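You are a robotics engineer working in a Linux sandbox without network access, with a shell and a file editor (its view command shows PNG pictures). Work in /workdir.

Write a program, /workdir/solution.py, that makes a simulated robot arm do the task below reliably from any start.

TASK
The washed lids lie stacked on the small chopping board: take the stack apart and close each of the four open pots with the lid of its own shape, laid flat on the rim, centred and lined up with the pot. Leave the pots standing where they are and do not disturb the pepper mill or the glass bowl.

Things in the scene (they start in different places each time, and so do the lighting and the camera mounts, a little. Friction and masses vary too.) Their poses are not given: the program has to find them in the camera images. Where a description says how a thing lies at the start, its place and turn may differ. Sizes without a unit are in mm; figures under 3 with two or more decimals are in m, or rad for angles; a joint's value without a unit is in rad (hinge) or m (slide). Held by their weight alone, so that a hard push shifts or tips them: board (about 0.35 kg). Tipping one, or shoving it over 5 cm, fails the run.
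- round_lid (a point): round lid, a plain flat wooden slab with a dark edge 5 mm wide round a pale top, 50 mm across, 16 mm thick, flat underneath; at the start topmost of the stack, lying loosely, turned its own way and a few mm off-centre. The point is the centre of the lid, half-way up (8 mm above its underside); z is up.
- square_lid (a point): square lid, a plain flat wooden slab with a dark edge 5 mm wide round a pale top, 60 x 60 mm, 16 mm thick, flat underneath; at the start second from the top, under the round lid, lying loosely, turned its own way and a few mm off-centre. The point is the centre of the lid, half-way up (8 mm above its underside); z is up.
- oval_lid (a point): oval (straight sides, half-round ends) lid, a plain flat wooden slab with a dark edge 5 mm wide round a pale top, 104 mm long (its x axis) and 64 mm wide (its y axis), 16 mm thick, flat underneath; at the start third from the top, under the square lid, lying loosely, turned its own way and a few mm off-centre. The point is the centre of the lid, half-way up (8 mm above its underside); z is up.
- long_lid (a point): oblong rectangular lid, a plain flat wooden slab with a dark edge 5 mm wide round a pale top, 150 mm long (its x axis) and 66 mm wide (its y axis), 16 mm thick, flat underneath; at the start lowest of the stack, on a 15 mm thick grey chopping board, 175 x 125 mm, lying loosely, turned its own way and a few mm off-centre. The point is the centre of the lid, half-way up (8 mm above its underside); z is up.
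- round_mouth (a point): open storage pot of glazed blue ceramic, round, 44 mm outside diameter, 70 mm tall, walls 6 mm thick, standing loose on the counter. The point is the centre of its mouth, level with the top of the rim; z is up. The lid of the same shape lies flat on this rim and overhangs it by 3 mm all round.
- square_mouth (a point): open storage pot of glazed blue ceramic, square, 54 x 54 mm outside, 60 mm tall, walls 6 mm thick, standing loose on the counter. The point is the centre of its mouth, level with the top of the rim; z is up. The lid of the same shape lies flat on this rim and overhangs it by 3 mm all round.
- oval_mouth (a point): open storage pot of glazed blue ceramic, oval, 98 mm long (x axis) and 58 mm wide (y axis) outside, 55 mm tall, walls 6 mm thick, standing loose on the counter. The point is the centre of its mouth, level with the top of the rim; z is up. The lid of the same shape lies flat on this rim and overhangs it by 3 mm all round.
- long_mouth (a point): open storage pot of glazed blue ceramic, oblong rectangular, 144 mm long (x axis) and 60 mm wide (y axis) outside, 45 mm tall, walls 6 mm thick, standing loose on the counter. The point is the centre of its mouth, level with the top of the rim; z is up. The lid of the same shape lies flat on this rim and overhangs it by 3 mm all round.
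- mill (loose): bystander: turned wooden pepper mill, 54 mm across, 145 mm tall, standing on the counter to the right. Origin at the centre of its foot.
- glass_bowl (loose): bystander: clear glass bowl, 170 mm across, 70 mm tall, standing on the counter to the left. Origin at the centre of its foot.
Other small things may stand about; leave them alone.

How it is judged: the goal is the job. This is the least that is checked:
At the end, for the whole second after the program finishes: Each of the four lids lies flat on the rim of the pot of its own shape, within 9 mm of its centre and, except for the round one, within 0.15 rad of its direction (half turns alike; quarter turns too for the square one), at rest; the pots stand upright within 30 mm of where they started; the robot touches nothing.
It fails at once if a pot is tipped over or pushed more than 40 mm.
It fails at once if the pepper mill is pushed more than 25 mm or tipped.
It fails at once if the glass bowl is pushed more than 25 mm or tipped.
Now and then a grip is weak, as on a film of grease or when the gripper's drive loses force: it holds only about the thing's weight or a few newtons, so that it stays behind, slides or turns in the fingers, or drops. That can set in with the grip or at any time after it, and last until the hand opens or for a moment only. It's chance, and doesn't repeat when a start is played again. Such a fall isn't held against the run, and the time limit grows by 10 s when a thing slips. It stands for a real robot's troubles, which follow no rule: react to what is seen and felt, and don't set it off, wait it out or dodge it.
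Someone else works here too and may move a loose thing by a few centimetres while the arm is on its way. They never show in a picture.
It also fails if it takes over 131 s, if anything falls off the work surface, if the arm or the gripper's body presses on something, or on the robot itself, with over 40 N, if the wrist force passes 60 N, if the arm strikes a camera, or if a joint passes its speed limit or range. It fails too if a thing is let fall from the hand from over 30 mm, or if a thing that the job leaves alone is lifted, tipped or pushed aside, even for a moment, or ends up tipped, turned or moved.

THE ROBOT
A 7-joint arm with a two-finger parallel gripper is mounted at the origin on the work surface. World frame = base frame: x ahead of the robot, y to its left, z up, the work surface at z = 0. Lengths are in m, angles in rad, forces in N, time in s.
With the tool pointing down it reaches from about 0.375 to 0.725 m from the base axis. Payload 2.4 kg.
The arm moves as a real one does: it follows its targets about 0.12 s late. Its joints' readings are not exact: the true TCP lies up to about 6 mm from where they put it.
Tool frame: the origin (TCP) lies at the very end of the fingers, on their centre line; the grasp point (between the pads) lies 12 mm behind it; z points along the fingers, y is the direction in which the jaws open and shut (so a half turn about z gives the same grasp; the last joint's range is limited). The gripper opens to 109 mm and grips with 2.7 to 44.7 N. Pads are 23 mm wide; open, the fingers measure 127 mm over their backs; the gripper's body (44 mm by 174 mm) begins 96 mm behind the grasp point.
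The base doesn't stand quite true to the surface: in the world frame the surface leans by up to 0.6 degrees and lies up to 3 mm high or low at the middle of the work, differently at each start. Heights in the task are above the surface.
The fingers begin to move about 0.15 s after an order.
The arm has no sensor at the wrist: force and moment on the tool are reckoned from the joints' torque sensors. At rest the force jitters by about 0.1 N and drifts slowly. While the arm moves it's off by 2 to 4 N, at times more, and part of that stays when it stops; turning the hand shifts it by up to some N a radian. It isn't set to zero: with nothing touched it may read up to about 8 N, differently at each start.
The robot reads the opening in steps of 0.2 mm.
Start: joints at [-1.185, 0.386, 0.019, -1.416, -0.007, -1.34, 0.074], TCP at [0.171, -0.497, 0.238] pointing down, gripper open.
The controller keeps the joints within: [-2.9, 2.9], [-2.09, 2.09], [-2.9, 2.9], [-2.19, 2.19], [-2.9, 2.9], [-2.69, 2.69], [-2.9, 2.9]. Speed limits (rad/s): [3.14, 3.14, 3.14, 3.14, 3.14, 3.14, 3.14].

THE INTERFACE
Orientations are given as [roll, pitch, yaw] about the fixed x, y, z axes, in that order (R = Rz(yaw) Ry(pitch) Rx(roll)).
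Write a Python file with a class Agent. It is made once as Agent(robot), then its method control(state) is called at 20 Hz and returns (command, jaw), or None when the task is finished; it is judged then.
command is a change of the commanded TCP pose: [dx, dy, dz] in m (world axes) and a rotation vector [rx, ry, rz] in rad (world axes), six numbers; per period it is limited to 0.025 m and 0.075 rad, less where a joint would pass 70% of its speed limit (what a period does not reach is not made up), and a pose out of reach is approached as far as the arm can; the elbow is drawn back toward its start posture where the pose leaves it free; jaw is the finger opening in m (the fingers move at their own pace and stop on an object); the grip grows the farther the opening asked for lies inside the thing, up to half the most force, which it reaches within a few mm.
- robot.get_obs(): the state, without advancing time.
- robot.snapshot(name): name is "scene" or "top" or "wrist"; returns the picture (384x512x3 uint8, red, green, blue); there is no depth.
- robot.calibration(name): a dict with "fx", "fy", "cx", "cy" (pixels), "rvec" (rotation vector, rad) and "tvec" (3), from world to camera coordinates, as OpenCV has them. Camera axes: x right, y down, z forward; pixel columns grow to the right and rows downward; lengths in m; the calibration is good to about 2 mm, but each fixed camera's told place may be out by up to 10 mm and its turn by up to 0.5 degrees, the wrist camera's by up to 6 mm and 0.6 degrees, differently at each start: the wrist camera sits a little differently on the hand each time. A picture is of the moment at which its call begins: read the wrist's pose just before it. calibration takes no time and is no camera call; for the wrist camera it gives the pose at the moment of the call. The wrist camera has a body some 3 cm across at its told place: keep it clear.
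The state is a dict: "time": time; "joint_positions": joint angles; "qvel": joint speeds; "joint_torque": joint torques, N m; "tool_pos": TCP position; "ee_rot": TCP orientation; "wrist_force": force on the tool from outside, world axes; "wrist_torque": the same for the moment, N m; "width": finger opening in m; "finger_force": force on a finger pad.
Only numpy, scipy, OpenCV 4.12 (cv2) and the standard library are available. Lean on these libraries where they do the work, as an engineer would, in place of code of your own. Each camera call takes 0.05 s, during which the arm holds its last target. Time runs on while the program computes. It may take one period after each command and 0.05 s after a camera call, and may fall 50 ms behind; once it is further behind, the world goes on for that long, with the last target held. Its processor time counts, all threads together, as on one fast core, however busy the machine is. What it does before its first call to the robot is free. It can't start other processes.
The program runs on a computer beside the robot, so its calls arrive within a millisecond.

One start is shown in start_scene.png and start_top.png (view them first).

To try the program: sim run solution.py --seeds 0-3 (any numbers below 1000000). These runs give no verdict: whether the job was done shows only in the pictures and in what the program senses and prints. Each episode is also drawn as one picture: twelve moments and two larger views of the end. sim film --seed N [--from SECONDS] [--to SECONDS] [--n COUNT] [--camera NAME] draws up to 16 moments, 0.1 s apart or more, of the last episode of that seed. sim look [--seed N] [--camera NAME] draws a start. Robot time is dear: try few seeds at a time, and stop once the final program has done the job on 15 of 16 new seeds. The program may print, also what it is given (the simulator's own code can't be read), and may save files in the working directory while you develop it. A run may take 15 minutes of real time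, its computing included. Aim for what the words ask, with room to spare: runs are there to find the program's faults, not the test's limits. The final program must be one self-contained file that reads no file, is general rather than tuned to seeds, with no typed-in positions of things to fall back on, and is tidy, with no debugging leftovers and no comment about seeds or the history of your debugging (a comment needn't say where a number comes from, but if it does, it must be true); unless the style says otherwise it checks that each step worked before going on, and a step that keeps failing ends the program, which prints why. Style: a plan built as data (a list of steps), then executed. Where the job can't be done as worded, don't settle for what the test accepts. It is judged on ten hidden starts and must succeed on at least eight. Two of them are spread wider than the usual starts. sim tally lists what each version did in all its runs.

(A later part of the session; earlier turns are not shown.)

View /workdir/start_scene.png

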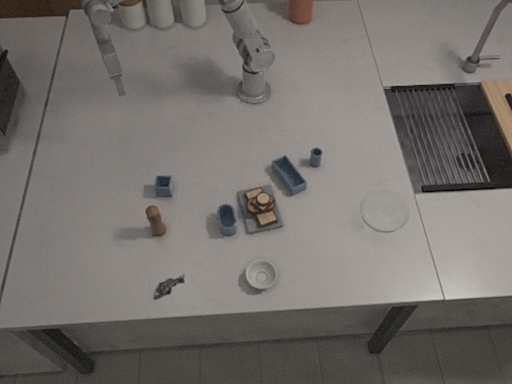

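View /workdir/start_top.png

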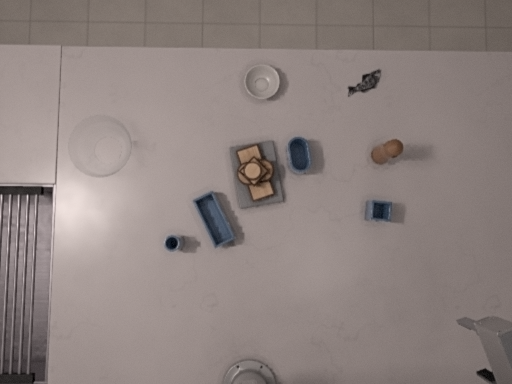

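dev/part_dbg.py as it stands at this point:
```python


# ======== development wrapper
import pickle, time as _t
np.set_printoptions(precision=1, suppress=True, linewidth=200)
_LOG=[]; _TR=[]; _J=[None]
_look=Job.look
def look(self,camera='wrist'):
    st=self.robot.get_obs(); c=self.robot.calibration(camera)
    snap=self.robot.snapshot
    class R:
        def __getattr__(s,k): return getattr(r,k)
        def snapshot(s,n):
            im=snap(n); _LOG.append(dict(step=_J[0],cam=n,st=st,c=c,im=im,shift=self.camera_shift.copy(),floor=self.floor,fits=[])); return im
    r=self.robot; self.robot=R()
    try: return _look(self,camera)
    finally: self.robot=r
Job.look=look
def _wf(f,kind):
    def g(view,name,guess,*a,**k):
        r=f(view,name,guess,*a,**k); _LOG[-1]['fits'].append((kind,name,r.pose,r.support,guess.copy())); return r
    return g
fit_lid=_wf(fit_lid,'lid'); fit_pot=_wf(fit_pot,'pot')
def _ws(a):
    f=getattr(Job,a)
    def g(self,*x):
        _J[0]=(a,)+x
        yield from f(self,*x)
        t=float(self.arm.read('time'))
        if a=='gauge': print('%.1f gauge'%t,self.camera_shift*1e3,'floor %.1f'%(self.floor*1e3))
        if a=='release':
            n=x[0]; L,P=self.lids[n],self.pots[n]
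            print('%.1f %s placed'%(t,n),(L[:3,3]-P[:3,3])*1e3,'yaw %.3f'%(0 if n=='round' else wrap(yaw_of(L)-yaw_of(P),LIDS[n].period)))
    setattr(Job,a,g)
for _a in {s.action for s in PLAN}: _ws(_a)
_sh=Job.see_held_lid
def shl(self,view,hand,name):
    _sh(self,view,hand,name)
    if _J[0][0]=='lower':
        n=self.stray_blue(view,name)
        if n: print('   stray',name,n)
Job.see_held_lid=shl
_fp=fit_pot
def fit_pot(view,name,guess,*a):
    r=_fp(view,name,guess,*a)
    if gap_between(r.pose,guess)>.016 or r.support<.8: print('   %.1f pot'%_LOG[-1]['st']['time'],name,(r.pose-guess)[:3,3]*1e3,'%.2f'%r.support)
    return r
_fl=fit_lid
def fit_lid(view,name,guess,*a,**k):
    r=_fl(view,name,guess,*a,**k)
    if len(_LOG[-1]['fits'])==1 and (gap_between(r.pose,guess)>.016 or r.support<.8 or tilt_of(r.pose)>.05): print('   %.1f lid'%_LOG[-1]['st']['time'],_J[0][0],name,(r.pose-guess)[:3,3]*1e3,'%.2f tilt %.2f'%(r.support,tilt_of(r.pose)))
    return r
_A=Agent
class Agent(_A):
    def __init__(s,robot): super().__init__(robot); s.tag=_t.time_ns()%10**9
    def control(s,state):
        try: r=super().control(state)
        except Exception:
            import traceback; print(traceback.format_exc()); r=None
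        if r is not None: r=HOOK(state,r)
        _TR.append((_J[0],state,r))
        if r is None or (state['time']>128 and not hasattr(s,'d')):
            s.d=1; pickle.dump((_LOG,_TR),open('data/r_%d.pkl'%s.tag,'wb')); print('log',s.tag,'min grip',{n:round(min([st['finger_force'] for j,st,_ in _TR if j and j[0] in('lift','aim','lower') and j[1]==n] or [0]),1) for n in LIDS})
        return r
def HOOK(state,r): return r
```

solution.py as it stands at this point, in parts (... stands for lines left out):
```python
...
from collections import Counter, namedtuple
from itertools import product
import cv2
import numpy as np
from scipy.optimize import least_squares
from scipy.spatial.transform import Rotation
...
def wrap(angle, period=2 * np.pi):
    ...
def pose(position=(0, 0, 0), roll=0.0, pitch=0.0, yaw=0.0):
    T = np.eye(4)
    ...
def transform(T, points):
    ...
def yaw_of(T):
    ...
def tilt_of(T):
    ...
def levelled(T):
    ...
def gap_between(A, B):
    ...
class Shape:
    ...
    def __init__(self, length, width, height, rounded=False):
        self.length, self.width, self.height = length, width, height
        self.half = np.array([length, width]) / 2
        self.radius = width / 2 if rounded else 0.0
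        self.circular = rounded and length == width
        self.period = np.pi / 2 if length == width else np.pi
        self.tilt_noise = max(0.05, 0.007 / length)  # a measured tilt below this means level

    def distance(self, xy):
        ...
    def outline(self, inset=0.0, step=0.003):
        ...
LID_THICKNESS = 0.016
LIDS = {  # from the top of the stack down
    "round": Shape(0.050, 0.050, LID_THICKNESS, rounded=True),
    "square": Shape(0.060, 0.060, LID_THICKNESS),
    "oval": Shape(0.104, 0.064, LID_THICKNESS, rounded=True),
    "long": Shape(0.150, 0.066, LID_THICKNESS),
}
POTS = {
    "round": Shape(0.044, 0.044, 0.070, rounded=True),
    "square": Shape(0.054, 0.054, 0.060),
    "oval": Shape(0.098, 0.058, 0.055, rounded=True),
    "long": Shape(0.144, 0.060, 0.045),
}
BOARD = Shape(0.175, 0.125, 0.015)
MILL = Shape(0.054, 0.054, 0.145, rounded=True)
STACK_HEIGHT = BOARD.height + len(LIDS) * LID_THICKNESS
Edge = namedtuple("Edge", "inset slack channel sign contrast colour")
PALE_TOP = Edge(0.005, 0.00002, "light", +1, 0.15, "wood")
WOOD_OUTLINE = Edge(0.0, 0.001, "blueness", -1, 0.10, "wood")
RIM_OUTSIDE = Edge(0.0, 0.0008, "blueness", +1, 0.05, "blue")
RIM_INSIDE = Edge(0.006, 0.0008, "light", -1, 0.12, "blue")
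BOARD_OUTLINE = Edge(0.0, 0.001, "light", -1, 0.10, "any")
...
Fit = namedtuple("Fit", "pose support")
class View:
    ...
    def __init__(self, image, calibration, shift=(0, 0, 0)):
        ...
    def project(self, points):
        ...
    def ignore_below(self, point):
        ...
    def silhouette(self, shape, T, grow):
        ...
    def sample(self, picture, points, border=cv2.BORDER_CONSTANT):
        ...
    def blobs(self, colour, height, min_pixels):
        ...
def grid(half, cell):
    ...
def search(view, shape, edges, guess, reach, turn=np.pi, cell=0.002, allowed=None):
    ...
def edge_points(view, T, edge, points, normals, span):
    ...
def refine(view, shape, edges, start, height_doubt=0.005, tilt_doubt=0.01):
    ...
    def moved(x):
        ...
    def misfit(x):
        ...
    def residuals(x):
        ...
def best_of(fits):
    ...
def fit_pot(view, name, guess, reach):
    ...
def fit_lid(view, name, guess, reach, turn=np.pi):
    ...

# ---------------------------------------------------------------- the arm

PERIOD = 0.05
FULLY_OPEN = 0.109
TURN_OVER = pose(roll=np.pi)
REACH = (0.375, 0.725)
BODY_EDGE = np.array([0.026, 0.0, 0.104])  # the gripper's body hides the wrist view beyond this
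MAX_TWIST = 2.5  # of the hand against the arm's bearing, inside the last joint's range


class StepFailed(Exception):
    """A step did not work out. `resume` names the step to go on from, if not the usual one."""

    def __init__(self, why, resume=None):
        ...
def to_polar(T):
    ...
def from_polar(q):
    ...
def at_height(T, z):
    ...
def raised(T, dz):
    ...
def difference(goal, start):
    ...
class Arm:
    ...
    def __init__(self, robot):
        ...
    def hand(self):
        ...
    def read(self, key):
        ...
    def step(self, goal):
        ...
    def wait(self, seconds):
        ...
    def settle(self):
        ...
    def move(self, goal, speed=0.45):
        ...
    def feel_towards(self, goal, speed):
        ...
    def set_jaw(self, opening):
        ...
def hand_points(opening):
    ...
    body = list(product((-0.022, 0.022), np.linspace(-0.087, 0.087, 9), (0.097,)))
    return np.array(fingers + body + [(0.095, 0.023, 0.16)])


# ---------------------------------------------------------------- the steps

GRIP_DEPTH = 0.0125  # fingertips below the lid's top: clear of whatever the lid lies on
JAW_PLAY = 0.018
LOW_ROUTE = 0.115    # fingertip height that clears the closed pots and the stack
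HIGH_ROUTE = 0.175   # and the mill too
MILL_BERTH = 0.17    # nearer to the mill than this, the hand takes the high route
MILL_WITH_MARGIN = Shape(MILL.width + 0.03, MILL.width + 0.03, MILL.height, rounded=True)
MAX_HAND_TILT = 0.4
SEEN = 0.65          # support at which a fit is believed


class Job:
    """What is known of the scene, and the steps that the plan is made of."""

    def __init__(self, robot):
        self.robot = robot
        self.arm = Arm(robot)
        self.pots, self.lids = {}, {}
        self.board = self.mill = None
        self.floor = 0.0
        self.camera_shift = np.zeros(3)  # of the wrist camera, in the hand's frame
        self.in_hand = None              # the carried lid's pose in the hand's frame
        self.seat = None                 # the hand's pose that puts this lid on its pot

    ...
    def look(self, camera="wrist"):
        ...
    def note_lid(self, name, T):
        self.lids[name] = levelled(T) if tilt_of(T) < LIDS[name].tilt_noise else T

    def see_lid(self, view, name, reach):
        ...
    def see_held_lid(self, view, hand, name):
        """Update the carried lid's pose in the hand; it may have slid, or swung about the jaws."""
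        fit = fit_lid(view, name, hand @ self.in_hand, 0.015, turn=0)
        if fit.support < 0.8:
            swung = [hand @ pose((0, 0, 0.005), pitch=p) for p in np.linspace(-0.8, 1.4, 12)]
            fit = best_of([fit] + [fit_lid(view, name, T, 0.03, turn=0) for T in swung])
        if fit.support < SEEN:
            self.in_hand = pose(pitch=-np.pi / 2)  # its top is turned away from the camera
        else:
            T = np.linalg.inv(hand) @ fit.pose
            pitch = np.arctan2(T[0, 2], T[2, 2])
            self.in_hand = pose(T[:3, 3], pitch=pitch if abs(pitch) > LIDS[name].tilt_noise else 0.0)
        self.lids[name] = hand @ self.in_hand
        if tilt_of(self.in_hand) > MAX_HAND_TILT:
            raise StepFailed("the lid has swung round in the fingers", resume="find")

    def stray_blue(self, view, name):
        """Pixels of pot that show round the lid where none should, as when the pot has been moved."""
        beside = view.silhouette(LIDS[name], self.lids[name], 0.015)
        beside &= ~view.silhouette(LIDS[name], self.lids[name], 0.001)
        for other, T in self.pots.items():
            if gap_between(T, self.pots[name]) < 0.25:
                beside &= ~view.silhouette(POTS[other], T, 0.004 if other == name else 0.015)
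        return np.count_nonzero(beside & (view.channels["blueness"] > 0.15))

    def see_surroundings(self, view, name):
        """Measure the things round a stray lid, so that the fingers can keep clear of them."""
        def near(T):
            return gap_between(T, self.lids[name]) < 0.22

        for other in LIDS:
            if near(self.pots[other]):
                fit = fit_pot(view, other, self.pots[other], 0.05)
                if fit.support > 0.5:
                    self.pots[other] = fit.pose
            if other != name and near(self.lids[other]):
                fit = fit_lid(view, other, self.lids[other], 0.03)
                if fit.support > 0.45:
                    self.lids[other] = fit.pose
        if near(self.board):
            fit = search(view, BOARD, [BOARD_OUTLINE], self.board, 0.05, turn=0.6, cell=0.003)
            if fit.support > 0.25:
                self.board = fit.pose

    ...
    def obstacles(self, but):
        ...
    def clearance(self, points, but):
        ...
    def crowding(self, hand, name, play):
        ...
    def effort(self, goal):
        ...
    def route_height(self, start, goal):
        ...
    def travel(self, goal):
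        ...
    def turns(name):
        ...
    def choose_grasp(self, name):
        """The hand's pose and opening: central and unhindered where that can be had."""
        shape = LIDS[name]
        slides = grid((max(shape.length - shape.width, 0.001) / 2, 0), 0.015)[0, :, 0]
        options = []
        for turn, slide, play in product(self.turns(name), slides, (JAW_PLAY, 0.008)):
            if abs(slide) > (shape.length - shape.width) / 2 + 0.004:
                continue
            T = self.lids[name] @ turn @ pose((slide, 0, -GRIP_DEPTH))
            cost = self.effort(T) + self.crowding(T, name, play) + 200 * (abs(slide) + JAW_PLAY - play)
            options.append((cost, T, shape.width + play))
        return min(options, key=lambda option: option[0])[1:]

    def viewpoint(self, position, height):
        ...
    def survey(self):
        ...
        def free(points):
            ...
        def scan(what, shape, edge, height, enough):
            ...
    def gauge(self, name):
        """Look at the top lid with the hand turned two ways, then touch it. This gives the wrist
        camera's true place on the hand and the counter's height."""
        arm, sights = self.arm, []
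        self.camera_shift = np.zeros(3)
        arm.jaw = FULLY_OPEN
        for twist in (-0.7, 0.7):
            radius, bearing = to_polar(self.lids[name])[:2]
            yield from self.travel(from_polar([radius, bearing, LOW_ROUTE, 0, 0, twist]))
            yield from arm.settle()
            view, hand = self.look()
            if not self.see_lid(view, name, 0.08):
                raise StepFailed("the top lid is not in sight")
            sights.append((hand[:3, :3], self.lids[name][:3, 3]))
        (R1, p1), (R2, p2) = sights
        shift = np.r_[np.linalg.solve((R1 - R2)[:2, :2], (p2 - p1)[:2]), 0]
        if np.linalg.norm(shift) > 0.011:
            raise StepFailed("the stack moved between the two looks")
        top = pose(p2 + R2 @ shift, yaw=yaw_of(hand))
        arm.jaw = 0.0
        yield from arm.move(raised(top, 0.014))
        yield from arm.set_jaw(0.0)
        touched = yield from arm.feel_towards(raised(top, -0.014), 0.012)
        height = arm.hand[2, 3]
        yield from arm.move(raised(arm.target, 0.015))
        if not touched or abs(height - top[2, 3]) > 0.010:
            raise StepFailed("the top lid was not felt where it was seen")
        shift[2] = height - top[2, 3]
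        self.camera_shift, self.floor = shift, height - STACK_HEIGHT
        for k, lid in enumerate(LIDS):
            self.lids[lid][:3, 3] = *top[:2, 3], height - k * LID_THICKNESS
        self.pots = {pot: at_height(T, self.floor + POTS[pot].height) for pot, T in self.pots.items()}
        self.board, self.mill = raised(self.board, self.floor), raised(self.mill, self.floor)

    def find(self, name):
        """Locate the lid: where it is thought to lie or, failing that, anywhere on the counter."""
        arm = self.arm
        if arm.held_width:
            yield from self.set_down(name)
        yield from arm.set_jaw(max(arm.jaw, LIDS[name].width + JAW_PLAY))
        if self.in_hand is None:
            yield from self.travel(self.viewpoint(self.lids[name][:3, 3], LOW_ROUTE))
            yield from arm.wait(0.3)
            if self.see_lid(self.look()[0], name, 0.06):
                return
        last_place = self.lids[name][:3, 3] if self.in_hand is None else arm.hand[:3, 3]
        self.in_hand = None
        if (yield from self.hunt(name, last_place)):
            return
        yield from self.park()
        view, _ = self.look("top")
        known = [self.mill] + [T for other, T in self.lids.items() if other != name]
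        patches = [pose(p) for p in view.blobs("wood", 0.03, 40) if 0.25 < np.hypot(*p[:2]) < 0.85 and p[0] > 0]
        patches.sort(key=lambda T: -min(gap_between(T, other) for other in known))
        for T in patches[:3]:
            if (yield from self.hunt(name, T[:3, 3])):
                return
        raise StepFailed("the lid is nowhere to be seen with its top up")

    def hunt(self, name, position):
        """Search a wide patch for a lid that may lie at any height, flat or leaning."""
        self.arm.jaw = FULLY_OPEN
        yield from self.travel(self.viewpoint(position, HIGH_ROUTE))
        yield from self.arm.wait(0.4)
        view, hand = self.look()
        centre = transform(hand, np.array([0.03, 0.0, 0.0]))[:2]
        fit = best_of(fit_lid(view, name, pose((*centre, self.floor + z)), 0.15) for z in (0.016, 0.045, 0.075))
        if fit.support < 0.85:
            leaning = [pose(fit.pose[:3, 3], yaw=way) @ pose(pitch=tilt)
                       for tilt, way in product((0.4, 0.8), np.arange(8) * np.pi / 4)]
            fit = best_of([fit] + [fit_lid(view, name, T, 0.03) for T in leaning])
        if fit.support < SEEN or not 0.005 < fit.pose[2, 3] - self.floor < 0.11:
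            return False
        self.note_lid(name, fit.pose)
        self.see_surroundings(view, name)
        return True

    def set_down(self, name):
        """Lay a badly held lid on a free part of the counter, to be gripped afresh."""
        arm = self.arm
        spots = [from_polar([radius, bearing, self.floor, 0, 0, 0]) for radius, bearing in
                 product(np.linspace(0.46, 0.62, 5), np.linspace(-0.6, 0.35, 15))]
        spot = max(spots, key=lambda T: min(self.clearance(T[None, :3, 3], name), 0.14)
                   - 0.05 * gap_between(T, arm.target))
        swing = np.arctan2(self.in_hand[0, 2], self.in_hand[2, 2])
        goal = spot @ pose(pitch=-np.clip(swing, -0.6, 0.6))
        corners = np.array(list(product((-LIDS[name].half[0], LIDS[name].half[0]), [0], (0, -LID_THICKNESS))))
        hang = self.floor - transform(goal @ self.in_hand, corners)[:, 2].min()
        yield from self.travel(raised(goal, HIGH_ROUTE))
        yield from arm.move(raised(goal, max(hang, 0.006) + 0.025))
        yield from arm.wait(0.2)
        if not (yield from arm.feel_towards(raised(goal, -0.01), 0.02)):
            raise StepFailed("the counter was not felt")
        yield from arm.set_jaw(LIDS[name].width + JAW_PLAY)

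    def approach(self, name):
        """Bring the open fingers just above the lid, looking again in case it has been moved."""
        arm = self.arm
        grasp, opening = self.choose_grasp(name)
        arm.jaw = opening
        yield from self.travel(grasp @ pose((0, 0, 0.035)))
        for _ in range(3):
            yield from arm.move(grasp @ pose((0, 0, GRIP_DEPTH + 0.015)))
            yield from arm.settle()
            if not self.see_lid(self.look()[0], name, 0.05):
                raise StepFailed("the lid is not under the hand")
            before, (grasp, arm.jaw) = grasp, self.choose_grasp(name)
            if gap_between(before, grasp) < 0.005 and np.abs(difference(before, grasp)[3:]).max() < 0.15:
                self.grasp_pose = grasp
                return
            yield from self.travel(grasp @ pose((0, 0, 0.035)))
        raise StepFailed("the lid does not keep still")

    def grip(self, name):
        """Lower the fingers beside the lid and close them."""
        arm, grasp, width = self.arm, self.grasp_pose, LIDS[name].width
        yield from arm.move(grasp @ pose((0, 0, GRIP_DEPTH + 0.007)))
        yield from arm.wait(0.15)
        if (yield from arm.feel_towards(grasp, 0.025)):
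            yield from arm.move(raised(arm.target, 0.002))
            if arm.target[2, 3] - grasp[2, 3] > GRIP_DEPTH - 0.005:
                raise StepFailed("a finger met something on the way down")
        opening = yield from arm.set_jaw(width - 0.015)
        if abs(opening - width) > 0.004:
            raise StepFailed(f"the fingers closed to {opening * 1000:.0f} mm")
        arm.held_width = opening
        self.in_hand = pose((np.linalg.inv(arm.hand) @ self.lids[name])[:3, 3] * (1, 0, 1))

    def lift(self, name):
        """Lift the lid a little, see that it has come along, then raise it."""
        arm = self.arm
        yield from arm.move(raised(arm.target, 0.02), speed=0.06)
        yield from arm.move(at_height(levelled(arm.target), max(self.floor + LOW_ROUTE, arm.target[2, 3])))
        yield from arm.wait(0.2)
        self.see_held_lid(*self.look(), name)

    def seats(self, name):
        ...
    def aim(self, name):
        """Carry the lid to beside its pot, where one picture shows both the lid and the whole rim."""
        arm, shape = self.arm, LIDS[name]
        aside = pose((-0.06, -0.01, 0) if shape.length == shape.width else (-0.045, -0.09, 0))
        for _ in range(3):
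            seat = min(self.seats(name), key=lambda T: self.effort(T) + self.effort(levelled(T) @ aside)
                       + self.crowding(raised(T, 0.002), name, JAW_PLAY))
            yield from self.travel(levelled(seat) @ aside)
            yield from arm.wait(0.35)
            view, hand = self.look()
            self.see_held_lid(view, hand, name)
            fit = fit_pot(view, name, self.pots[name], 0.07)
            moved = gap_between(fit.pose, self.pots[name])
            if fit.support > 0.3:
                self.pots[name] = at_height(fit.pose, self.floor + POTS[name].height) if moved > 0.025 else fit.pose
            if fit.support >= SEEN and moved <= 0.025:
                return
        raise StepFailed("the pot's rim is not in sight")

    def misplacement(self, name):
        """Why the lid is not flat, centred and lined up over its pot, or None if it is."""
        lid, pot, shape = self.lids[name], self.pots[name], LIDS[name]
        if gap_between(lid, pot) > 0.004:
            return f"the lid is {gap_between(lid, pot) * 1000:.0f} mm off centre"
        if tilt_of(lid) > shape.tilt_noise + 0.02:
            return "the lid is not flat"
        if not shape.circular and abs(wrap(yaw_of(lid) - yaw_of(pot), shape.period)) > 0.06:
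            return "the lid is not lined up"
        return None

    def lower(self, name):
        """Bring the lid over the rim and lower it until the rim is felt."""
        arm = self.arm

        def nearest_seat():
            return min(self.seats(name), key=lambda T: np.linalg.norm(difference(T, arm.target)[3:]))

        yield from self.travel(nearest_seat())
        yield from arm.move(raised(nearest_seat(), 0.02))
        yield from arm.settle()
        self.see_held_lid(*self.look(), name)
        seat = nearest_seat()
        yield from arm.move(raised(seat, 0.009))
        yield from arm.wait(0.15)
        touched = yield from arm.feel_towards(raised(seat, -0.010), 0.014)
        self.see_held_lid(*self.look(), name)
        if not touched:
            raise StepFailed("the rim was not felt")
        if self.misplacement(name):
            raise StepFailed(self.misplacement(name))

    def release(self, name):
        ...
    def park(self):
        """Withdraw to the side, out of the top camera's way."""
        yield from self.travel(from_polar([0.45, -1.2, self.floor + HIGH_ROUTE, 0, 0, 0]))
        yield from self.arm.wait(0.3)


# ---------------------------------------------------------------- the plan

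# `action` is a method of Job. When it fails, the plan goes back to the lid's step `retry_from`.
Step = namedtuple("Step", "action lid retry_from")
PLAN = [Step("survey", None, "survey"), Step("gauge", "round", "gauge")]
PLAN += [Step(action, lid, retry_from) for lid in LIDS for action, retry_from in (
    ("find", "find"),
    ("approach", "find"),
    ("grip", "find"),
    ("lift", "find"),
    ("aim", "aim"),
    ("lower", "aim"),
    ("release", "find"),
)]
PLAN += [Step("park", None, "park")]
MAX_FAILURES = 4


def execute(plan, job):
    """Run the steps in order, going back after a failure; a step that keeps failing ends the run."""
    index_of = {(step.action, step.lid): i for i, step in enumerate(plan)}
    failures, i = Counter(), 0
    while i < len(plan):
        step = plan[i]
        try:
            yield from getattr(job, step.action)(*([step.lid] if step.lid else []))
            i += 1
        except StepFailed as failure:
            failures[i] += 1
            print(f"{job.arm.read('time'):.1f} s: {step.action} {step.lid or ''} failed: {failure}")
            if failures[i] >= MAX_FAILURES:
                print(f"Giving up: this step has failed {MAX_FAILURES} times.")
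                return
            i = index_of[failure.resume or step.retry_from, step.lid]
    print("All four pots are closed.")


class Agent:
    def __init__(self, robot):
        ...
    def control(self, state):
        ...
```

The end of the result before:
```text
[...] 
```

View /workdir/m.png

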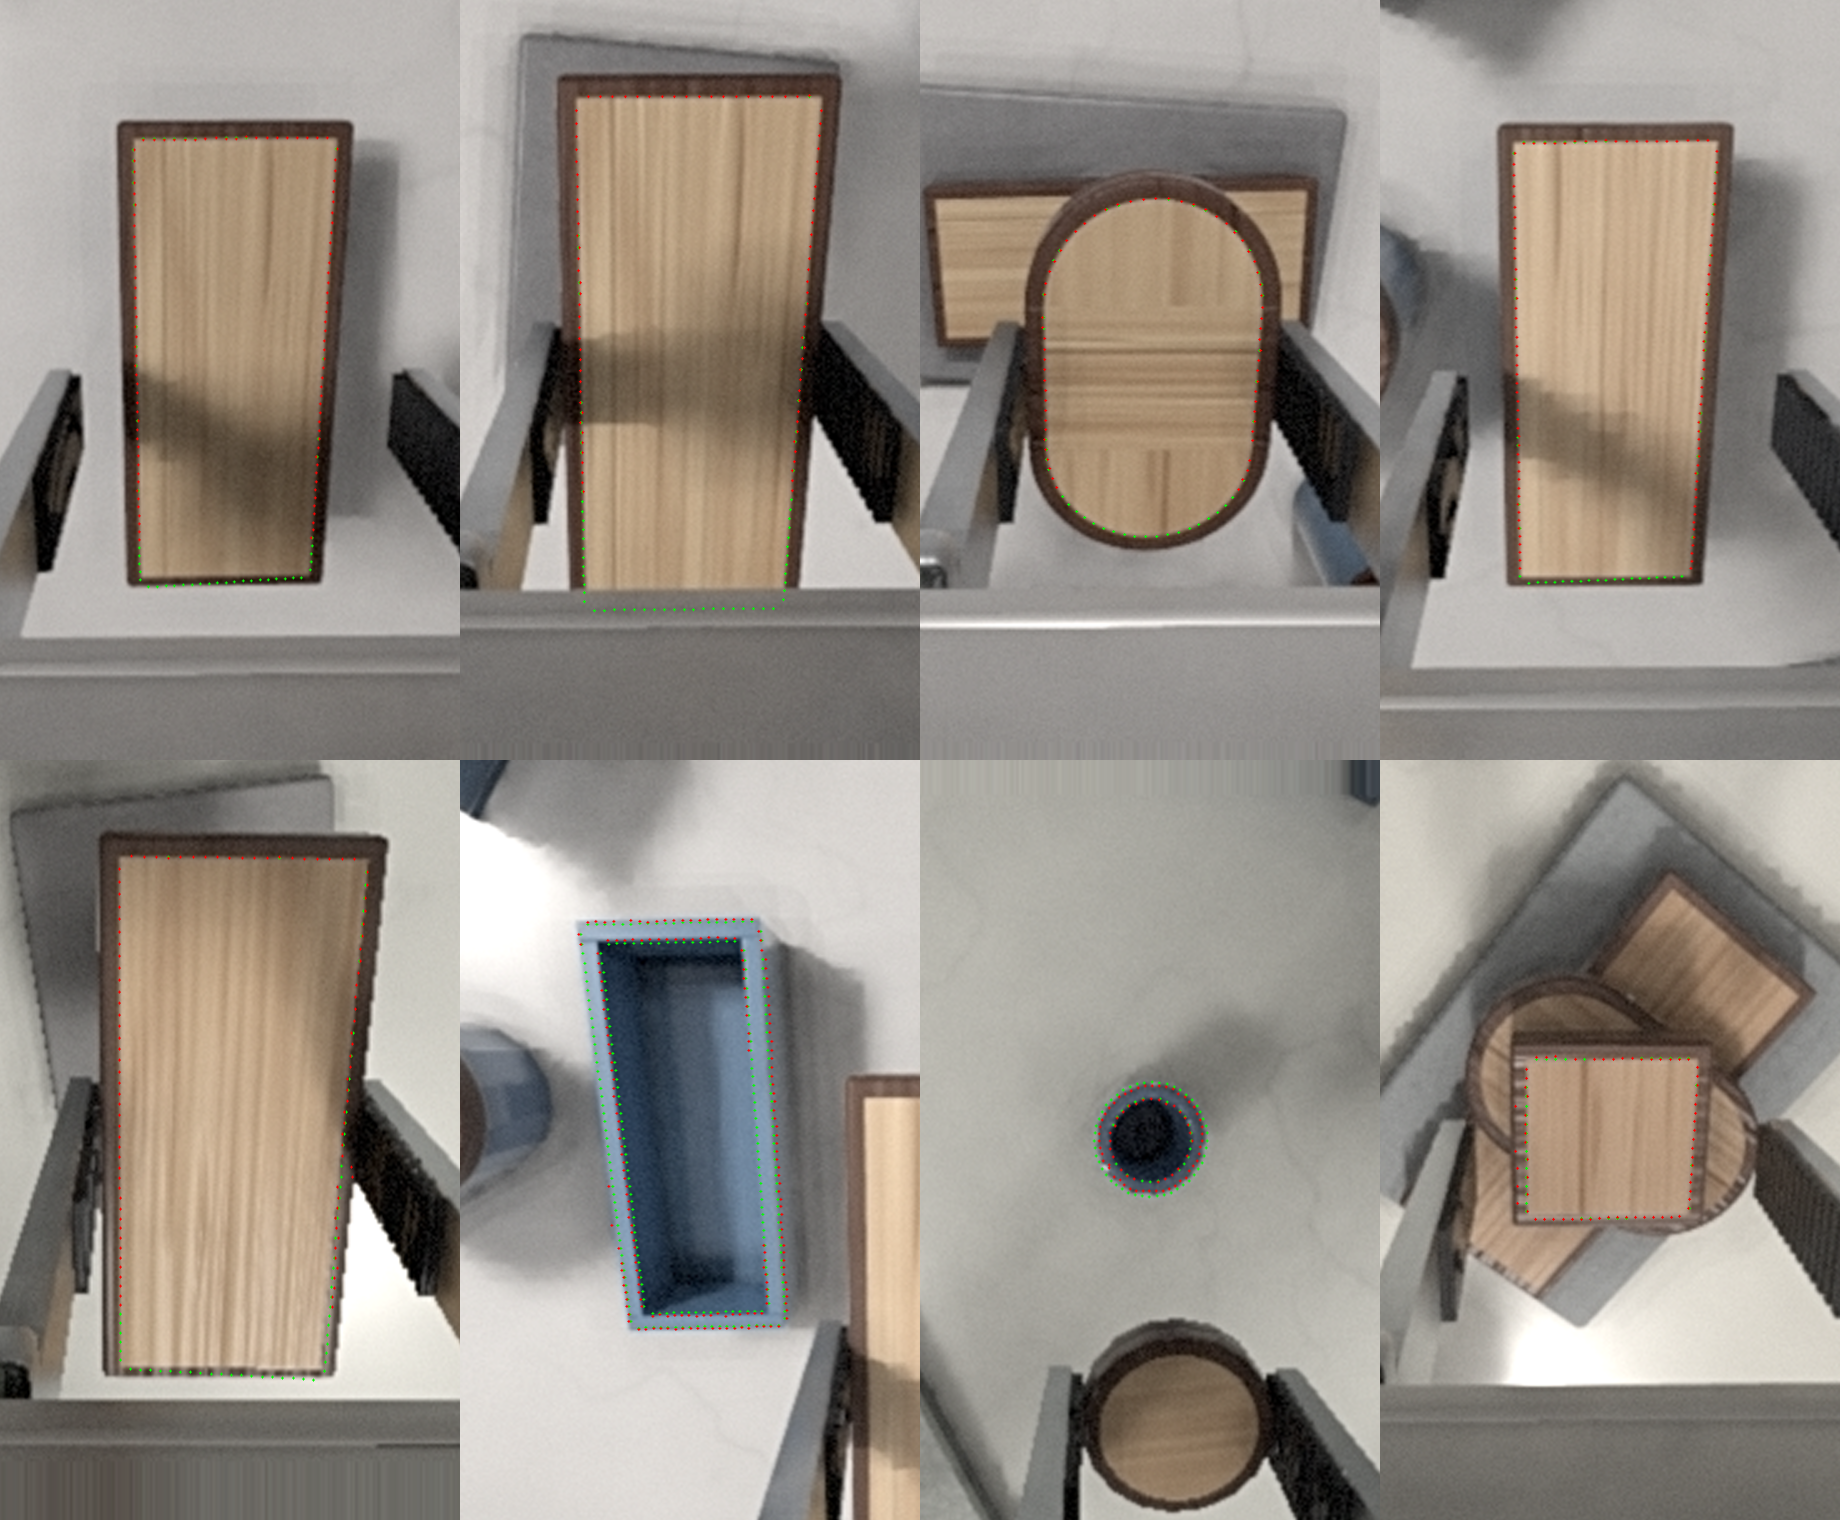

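```bash
cd /workdir; cat > dev/t2.py <<'E'
import sys,pickle,glob; sys.path.insert(0,'.')
from solution import *
for f in sorted(glob.glob('data/r_*')):
    L,TR=pickle.load(open(f,'rb'))
    es=[e for e in L if e['step'][0]=='aim']; xs=[]
    for e in es[:2]:
        H=pose(e['st']['tool_pos'],*e['st']['ee_rot'])@TURN_OVER
        v=View(e['im'],e['c'],H[:3,:3]@e['shift'])
        col=v.channels['light'][:,275:300].mean(1); r=315+np.argmax(np.abs(np.diff(col[315:372]))>0.04)
        X=np.linspace(0,.03,61); rows=v.project(transform(H,np.c_[X,0*X,0*X+.104]))[:,1]
        xs.append((r,round(X[np.argmin(abs(rows-r))]*1e3,1)))
    print(f,xs)
E
python3 dev/t2.py; python3 dev/an.py 324978735 41 48
```

View /workdir/m.png

```text
data/r_324978735.pkl [(np.int64(341), np.float64(12.0)), (np.int64(353), np.float64(7.5))]
data/r_326284356.pkl [(np.int64(343), np.float64(14.0)), (np.int64(343), np.float64(14.0))]
data/r_366016365.pkl [(np.int64(357), np.float64(12.5)), (np.int64(342), np.float64(17.5))]
data/r_405926803.pkl [(np.int64(338), np.float64(12.0)), (np.int64(349), np.float64(8.0))]
data/r_76333262.pkl [(np.int64(356), np.float64(14.0)), (np.int64(345), np.float64(18.0))]
data/r_895830189.pkl [(np.int64(320), np.float64(13.0)), (np.int64(320), np.float64(13.0))]
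data/r_904973972.pkl [(np.int64(322), np.float64(14.5)), (np.int64(322), np.float64(14.5))]
data/r_905691263.pkl [(np.int64(318), np.float64(24.5)), (np.int64(352), np.float64(13.0))]
data/r_952221161.pkl [(np.int64(321), np.float64(22.5)), (np.int64(349), np.float64(12.0))]
 42.5 aim lid oval 0.87 [461.4 233.2 129.6] yaw -1.562 tilt 0.022 d [ 0.  -0.1  0.3] hand [ 0.4 -0.1 13. ]
 42.5 aim pot oval 0.86 [559.  190.7  53.6] yaw -1.629 tilt 0.004 d [ 7.   2.7 -1.7] hand [ 43.   97.4 -63. ]
 44.5 lower lid oval 0.89 [559.  191.5  89.6] yaw -1.622 tilt 0.018 d [-0.   0.  -0.2] hand [ 0.3 -0.2 12.8]
 46.1 lower lid oval 0.87 [559.3 190.2  69.6] yaw -1.621 tilt 0.019 d [ 0.  -0.1  0.3] hand [ 0.4 -0.1 13.2]
 47.3 release lid oval 1.00 [559.4 190.4  69.3] yaw -1.626 tilt 0.014 d [ 0.1  0.2 -0.3] hand [  0.2   0.1 -21.7]
lower@42.5(w64.0 f22) release@46.1(w64.0 f22) find@47.3(w82.0 f0)
```

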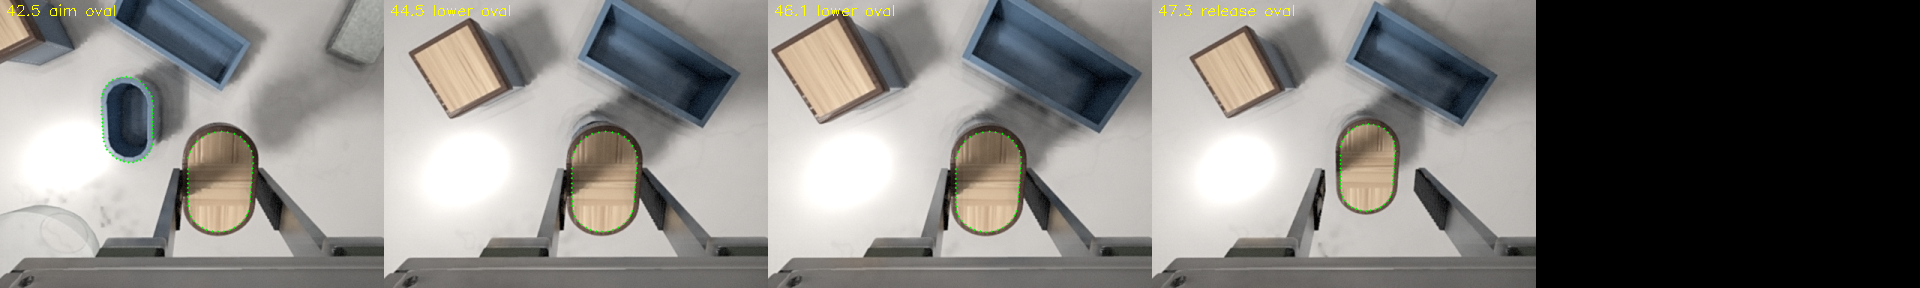

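```bash
cd /workdir; python3 - <<'E'
s=open('solution.py').read()
def rep(a,b,n=1):
    global s
    assert s.count(a)==n,(a,s.count(a)); s=s.replace(a,b)
rep("BODY_EDGE = np.array([0.026, 0.0, 0.104])","BODY_EDGE = np.array([0.016, 0.0, 0.104])")
rep('''        self.tilt_noise = max(0.05, 0.007 / length)  # a measured tilt below this means level
''','''
    def lies_level(self, T):
        """Whether the tilt of pose T is small enough to be measuring noise."""
        return max(abs(T[2, 0]) * self.length, abs(T[2, 1]) * self.width) < 0.007
''')
rep("levelled(T) if tilt_of(T) < LIDS[name].tilt_noise else T","levelled(T) if LIDS[name].lies_level(T) else T")
rep('''            pitch = np.arctan2(T[0, 2], T[2, 2])
            self.in_hand = pose(T[:3, 3], pitch=pitch if abs(pitch) > LIDS[name].tilt_noise else 0.0)
''','''            swung = pose(T[:3, 3], pitch=np.arctan2(T[0, 2], T[2, 2]))
            self.in_hand = pose(T[:3, 3]) if LIDS[name].lies_level(swung) else swung
''')
rep('''        if fit.support < 0.8:
            swung = [''','''        if fit.support < 0.75:
            guesses = [''')
rep("turn=0) for T in swung])","turn=0) for T in guesses])")
rep("if tilt_of(lid) > shape.tilt_noise + 0.02:","if not shape.lies_level(lid):")
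a=s.index("    def stray_blue("); b=s.index("    def see_surroundings(")
s=s[:a]+'''    def pot_shows_astray(self, view, name):
        """Whether blue shows beside the lid where no pot should be, as when its pot has been moved."""
        beside = view.silhouette(LIDS[name], self.lids[name], 0.02)
        beside &= ~view.silhouette(LIDS[name], self.lids[name], 0.001)
        for other, T in self.pots.items():
            if gap_between(T, self.pots[name]) < 0.25:
                beside &= ~view.silhouette(POTS[other], T, 0.004 if other == name else 0.025)
        blue = (view.channels["blueness"] > 0.12) & (view.channels["light"] > np.log(35))
        solid = cv2.erode((beside & blue).astype(np.uint8), np.ones((3, 3)))
        return np.count_nonzero(solid) > 30

    def check_pot_in_place(self, view, name):
        """Fail if the pot seems moved, unless a second sight of the rim has already disproved that."""
        if name not in self.steady and self.pot_shows_astray(view, name):
            self.doubted.add(name)
            raise StepFailed("the pot is no longer where it was seen")

'''+s[b:]
rep('''        self.seat = None                 # the hand's pose that puts this lid on its pot
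''','''        self.grasp = None                # the hand's pose for the coming grip
        self.closed = set()              # pots whose lid is on
        self.doubted = set()             # pots that seemed to have moved
        self.steady = set()              # those of them that turned out not to have
''')
rep("self.grasp_pose","self.grasp",2)
rep('''            moved = gap_between(fit.pose, self.pots[name])
            if fit.support > 0.3:
                self.pots[name] = at_height(fit.pose, self.floor + POTS[name].height) if moved > 0.025 else fit.pose
            if fit.support >= SEEN and moved <= 0.025:
                return
''','''            moved = gap_between(fit.pose, self.pots[name])
            if fit.support < 0.3:
                break
            if name in self.doubted and moved < 0.004:
                self.steady.add(name)
            self.doubted.discard(name)
            if fit.support >= SEEN and moved < 0.03:
                self.pots[name] = fit.pose
                return
            self.pots[name] = at_height(fit.pose, self.floor + POTS[name].height)
''')
a=s.index("    def misplacement("); b=s.index("    def lower(")
s=s[:a]+'''    def check_seating(self, view, name):
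        """Fail unless the lid is flat, centred and lined up on its pot."""
        lid, pot, shape = self.lids[name], self.pots[name], LIDS[name]
        if gap_between(lid, pot) > 0.004:
            raise StepFailed(f"the lid is {gap_between(lid, pot) * 1000:.0f} mm off centre")
        if not shape.lies_level(lid):
            raise StepFailed("the lid is not flat")
        if not shape.circular and abs(wrap(yaw_of(lid) - yaw_of(pot), shape.period)) > 0.06:
            raise StepFailed("the lid is not lined up")
        if abs(lid[2, 3] - LID_THICKNESS - pot[2, 3]) > 0.012:
            raise StepFailed("the lid is not at the height of the rim")
        self.check_pot_in_place(view, name)

'''+s[b:]
a=s.index("        self.see_held_lid(*self.look(), name)\n        seat = nearest_seat()"); b=s.index("    def park(")
s=s[:a]+'''        view, hand = self.look()
        self.see_held_lid(view, hand, name)
        self.check_pot_in_place(view, name)
        seat, depth = nearest_seat(), self.in_hand[2, 3]
        yield from arm.move(raised(seat, 0.009))
        yield from arm.wait(0.15)
        touched = yield from arm.feel_towards(raised(seat, -0.010), 0.014)
        view, hand = self.look()
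        self.see_held_lid(view, hand, name)
        pushed_up = self.in_hand[2, 3] > depth + 0.004  # in a weak grip the rim is seen, not felt
        if not (touched or pushed_up):
            raise StepFailed("the rim was not felt")
        self.check_seating(view, name)

    def release(self, name):
        """Let go, draw the fingers up and see that the lid lies as it should."""
        arm = self.arm
        yield from arm.set_jaw(LIDS[name].width + RELEASE_PLAY)
        self.in_hand = None
        yield from arm.move(arm.target @ pose((0, 0, 0.04)), speed=0.12)
        yield from self.confirm_closed(name)

    def inspect(self, name):
        """Go back to a closed pot and see that nothing has disturbed it since."""
        if self.arm.read("time") > TIME_LIMIT - 8:
            print(f"No time is left to look at the {name} pot again.")
            return
        self.closed.remove(name)
        yield from self.travel(self.viewpoint(self.lids[name][:3, 3], LOW_ROUTE))
        yield from self.confirm_closed(name)

    def confirm_closed(self, name):
        yield from self.arm.wait(0.3)
        view, _ = self.look()
        if not self.see_lid(view, name, 0.03):
            raise StepFailed("the lid is not on its pot")
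        self.check_seating(view, name)
        self.closed.add(name)

'''+s[b:]
rep('''JAW_PLAY = 0.018
''','''JAW_PLAY = 0.018     # opening beyond the lid's width
TIGHT_PLAY = 0.008   # the same, where room is short
RELEASE_PLAY = 0.012
''')
rep('''SEEN = 0.65 ''','''TIME_LIMIT = 131
SEEN = 0.65 ''')
rep("(JAW_PLAY, 0.008)","(JAW_PLAY, TIGHT_PLAY)")
rep("self.crowding(raised(T, 0.002), name, JAW_PLAY)","self.crowding(raised(T, 0.002), name, RELEASE_PLAY)")
rep('''        yield from arm.set_jaw(max(arm.jaw, LIDS[name].width + JAW_PLAY))
        if self.in_hand is None:
''','''        arm.jaw = max(arm.jaw, LIDS[name].width + TIGHT_PLAY)
        if self.in_hand is None:
''')
rep('''        self.arm.jaw = FULLY_OPEN
        yield from self.travel(self.viewpoint(position, HIGH_ROUTE))
        yield from self.arm.wait(0.4)
''','''        yield from self.travel(self.viewpoint(position, HIGH_ROUTE))
        yield from self.arm.set_jaw(FULLY_OPEN)
''')
rep('''        yield from self.travel(raised(goal, HIGH_ROUTE))
''','''        yield from arm.move(at_height(arm.target, self.floor + HIGH_ROUTE))
        yield from arm.move(raised(goal, HIGH_ROUTE))
''')
rep('''        if opening_placeholder''','',0)
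rep('''        if abs(opening - width) > 0.004:
''','''        if abs(opening - width) > 0.004:
            yield from arm.set_jaw(width + TIGHT_PLAY)
''')
rep('''# `action` is a method of Job. When it fails, the plan goes back to the lid's step `retry_from`.
Step = namedtuple("Step", "action lid retry_from")
''','''# `action` is a method of Job. When it fails, the plan goes back to the lid's step `retry_from`.
# Steps marked `handling` are passed over while that lid is on its pot.
Step = namedtuple("Step", "action lid retry_from handling", defaults=[False])
''')
rep("Step(action, lid, retry_from) for","Step(action, lid, retry_from, handling=True) for")
rep('''PLAN += [Step("park", None, "park")]
''','''PLAN += [Step("inspect", lid, "find") for lid in reversed(LIDS)]
''')
rep('''            yield from getattr(job, step.action)(*([step.lid] if step.lid else []))
''','''            if not (step.handling and step.lid in job.closed):
                yield from getattr(job, step.action)(*([step.lid] if step.lid else []))
''')
open('solution.py','w').write(s)
d=open('dev/part_dbg.py').read()
a=d.index("_sh=Job"); b=d.index("_fp=fit_pot"); d=d[:a]+d[b:]
d=d.replace("r=HOOK(state,r)","r=HOOK(state,r)").replace("_J[0]=(a,)+x","_J[0]=(a,)+x; _JOB[:]=[self,float(self.arm.read('time'))]").replace("_J=[None]","_J=[None]; _JOB=[]")
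open('dev/part_dbg.py','w').write(d)
E
cat > dev/part_inj.py <<'E'
# fault injection: let go of two lids in mid-carry, and falsify one pot's place after aiming
import random
_rnd=random.Random(); _names=list(LIDS); _rnd.shuffle(_names)
_drops={n:_rnd.uniform(0.1,2.2) for n in _names[:2]}; _wrong={_names[2]}; _t0={}; _until=[0]
def HOOK(state,r):
    a=_J[0]; t=state['time']
    if len(a)<2: return r
    n=a[1]
    if a[0] in('aim','lower') and n in _drops:
        _t0.setdefault(n,t)
        if t-_t0[n]>_drops[n]: del _drops[n]; _until[0]=t+.35; print('%.1f INJECT drop'%t,n,state['tool_pos']*1e3)
    if t<_until[0]: return r[0],LIDS[n].width+.003
    return r
_lo=Job.lower
def lower(self,name):
    if name in _wrong:
        _wrong.clear(); w=_rnd.uniform(0,6.28); d=.028*np.array([np.cos(w),np.sin(w),0]); self.pots[name]=pose(d)@self.pots[name]; print('INJECT wrong pot',name,d*1e3)
    yield from _lo(self,name)
Job.lower=lower
E
cat solution.py dev/part_dbg.py dev/part_inj.py > dev/inj.py; sim run dev/inj.py --seeds 40-43
```

```text
seed 40: ran (86.77 s, 1.67 s of it while the program computed)
  peaks (forces smoothed over 0.04 s; joint_speed as a share of its limit): {'wrist_N': 11.21, 'joint_speed': 0.56}
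  printed:
       4.3 lid gauge round [15.3 12.6 -0.7] 1.00 tilt 0.01
    9.1 gauge [ 0.7 -5.1  3. ] floor 2.1
    14.5 INJECT drop round [486.   80.3 117.3]
    15.1 s: aim round failed: the lid slipped out of the fingers
       16.2 lid find round [21.4 40.9  1.1] 1.00 tilt 0.03
    26.8 round placed [ 0.5  1.3 18.7] yaw 0.000
    INJECT wrong pot square [26.8  8.2  0. ]
    38.1 s: lower square failed: the pot is no longer where it was seen
       39.5 pot square [-26.1  -8.    0.7] 0.96
    43.7 square placed [-0.   0.2 18.8] yaw 0.001
    59.4 oval placed [ 0.9  0.3 15.8] yaw -0.000
    67.2 INJECT drop long [545.1 231.3 118.9]
    67.8 s: aim long failed: the lid slipped out of the fingers
       68.8 lid find long [-86.6  37.4  31.4] 0.90 tilt 0.23
       68.8 pot long [12.3  8.4 -4.8] 0.73
       71.0 lid approach long [-0.2 -0.2 -0.3] 1.00 tilt 0.25
    80.3 long placed [-0.4  0.7 20.2] yaw 0.002
    All four pots are closed.
    log 930523413 min grip {'round': 0.0, 'square': 22.3, 'oval': 22.3, 'long': 0.0}
seed 41: ran (84.03 s, 2.23 s of it while the program computed)
  peaks (forces smoothed over 0.04 s; joint_speed as a share of its limit): {'wrist_N': 10.83, 'joint_speed': 0.54}
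  printed:
       3.0 lid gauge round [17.9 -7.9  8.9] 1.00 tilt 0.05
    8.6 gauge [-2.8  0.3 -6. ] floor 4.5
    19.3 round placed [ 0.1  0.2 18.9] yaw 0.000
       26.8 pot square [14.6 -7.6 -0.1] 0.96
    INJECT wrong pot square [ 1.9 27.9  0. ]
    28.5 s: lower square failed: the pot is no longer where it was seen
       30.0 pot square [ -1.8 -27.6  -0.6] 0.91
    34.5 square placed [-0.1  0.1 16.7] yaw -0.002
    40.8 INJECT drop oval [539.2 -23.9 119.3]
    41.4 s: aim oval failed: the lid slipped out of the fingers
       42.5 lid find oval [ 27.5 -64.6  -3.2] 1.00 tilt 0.04
       42.5 pot long [10.5 -7.5  1. ] 0.55
    54.5 oval placed [-0.5 -0.1 14.7] yaw -0.005
    63.1 INJECT drop long [553.9 -58.1 121.4]
    63.7 s: aim long failed: the lid slipped out of the fingers
       64.8 lid find long [-13.5 -58.1  -2.3] 1.00 tilt 0.02
       64.8 pot square [-19.6  20.4   0.7] 0.09
       64.8 pot long [ 2.7  3.5 -8.9] 0.79
    76.5 long placed [-0.3  0.2 20.1] yaw 0.001
    All four pots are closed.
    log 937126658 min grip {'round': 22.3, 'square': 22.3, 'oval': 0.0, 'long': 0.0}
seed 42: ran (85.48 s, 2.08 s of it while the program computed)
  peaks (forces smoothed over 0.04 s; joint_speed as a share of its limit): {'wrist_N': 7.68, 'joint_speed': 0.44}
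  printed:
    8.5 gauge [-0.3 -3.1 -0.9] floor 4.0
    13.6 INJECT drop round [492.1 -19.6 119.8]
    14.2 s: aim round failed: the lid slipped out of the fingers
       15.3 lid find round [-7.6 82.8  2.4] 1.00 tilt 0.03
       15.3 pot long [-2.9 -1.2  0.4] 0.57
    26.6 round placed [-0.4 -0.6 18. ] yaw 0.000
    38.3 square placed [ 0.4  0.6 18.3] yaw 0.002
    46.0 INJECT drop oval [505.    4.6 121.5]
    46.6 s: aim oval failed: the lid slipped out of the fingers
       47.7 lid find oval [-35.6 -35.5  -1.5] 1.00 tilt 0.03
       47.7 pot round [26.9 33.2 -0.8] 0.20
       47.7 pot long [-0.3  0.3 -3.2] 0.80
    60.9 oval placed [ 0.2 -0.1 16.1] yaw 0.002
    INJECT wrong pot long [-11.2 -25.7   0. ]
    72.1 s: lower long failed: the pot is no longer where it was seen
       74.1 pot long [11.3 26.  -0.7] 0.89
    79.3 long placed [-0.   0.2 18.9] yaw -0.002
    All four pots are closed.
    log 922627178 min grip {'round': 0.0, 'square': 22.3, 'oval': 0.0, 'long': 22.3}
seed 43: stopped at 131.01 s: out of time (131.01 s, 24.96 s of it while the program computed)
  peaks (forces smoothed over 0.04 s; joint_speed as a share of its limit): {'wrist_N': 10.54, 'joint_speed': 0.4}
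  printed:
       3.7 lid gauge round [ 10.9 -19.9   5.6] 1.00 tilt 0.01
    8.9 gauge [-5.1 -0.2 -2.2] floor 4.1
    INJECT wrong pot round [-17.   22.3   0. ]
    18.1 s: lower round failed: the pot is no longer where it was seen
       19.6 pot round [ 16.7 -22.4  -1.3] 0.97
    23.8 round placed [ 0.1  0.6 19.3] yaw 0.000
    31.0 INJECT drop square [387.7 -74.5 121.1]
       31.5 lid aim square [17.2  7.5  1.8] 0.31 tilt 0.04
    31.7 s: aim square failed: the lid has swung round in the fingers
    31.8 s: find square failed: the lid slipped out of the fingers
       32.8 lid find square [-37.4   5.3   1.3] 1.00 tilt 0.03
       34.7 lid approach square [-3.3 -0.3 -2.7] 0.96 tilt 0.10
    43.2 square placed [ 0.5  0.8 16.2] yaw -0.005
    57.2 oval placed [ 0.1 -0.3 15.4] yaw -0.005
       63.6 lid lift long [0.1 0.3 2.9] 0.70 tilt 0.08
    65.6 INJECT drop long [ 610.5 -131.7  118.4]
    66.2 s: lower long failed: the lid slipped out of the fingers
       67.3 lid find long [-101.8   15.7    3.5] 0.38 tilt 0.02
       74.2 lid find long [-79.4 -24.8   3.3] 0.36 tilt 0.02
       77.8 lid find long [-61.9 -90.5   4.9] 0.08 tilt 0.01
       82.2 lid find long [-88.5 144.9   2.2] 0.13 tilt 0.08
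    83.8 s: find long failed: the lid is nowhere to be seen with its top up
       85.1 lid find long [-28.4 -25.1  12.6] 0.30 tilt 0.48
       85.5 lid find long [-94.5 -57.3   2.7] 0.36 tilt 0.03
       92.0 lid find long [-79.4 -24.8   3.4] 0.36 tilt 0.02
       95.5 lid find long [-72.1 -85.8   5.1] 0.08 tilt 0.04
       100.1 lid find long [-88.4 145.    3.6] 0.12 tilt 0.11
    101.8 s: find long failed: the lid is nowhere to be seen with its top up
       103.0 lid find long [-28.6 -25.1  11.9] 0.30 tilt 0.48
       103.5 lid find long [-94.2 -57.2   3.5] 0.36 tilt 0.03
       110.0 lid find long [-79.6 -24.8   2.9] 0.36 tilt 0.02
       113.7 lid find long [-82.2 -31.6   4.3] 0.08 tilt 0.04
       118.2 lid find long [-86.9 142.4   6.3] 0.11 tilt 0.10
    119.9 s: find long failed: the lid is nowhere to be seen with its top up
       121.1 lid find long [-28.3 -24.8  13. ] 0.31 tilt 0.48
       121.6 lid find long [-94.3 -57.2   2.8] 0.36 tilt 0.03
       128.0 lid find long [-79.5 -24.9   2.7] 0.36 tilt 0.02
    log 922802278 min grip {'round': 22.3, 'square': 0.0, 'oval': 22.3, 'long': 0.0}
seed 40 drawn, picture: /workdir/pics/film_16_40.png
seed 41 drawn, picture: /workdir/pics/film_16_41.png
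seed 42 drawn, picture: /workdir/pics/film_16_42.png
seed 43 drawn, picture: /workdir/pics/film_16_43.png
4 run
```

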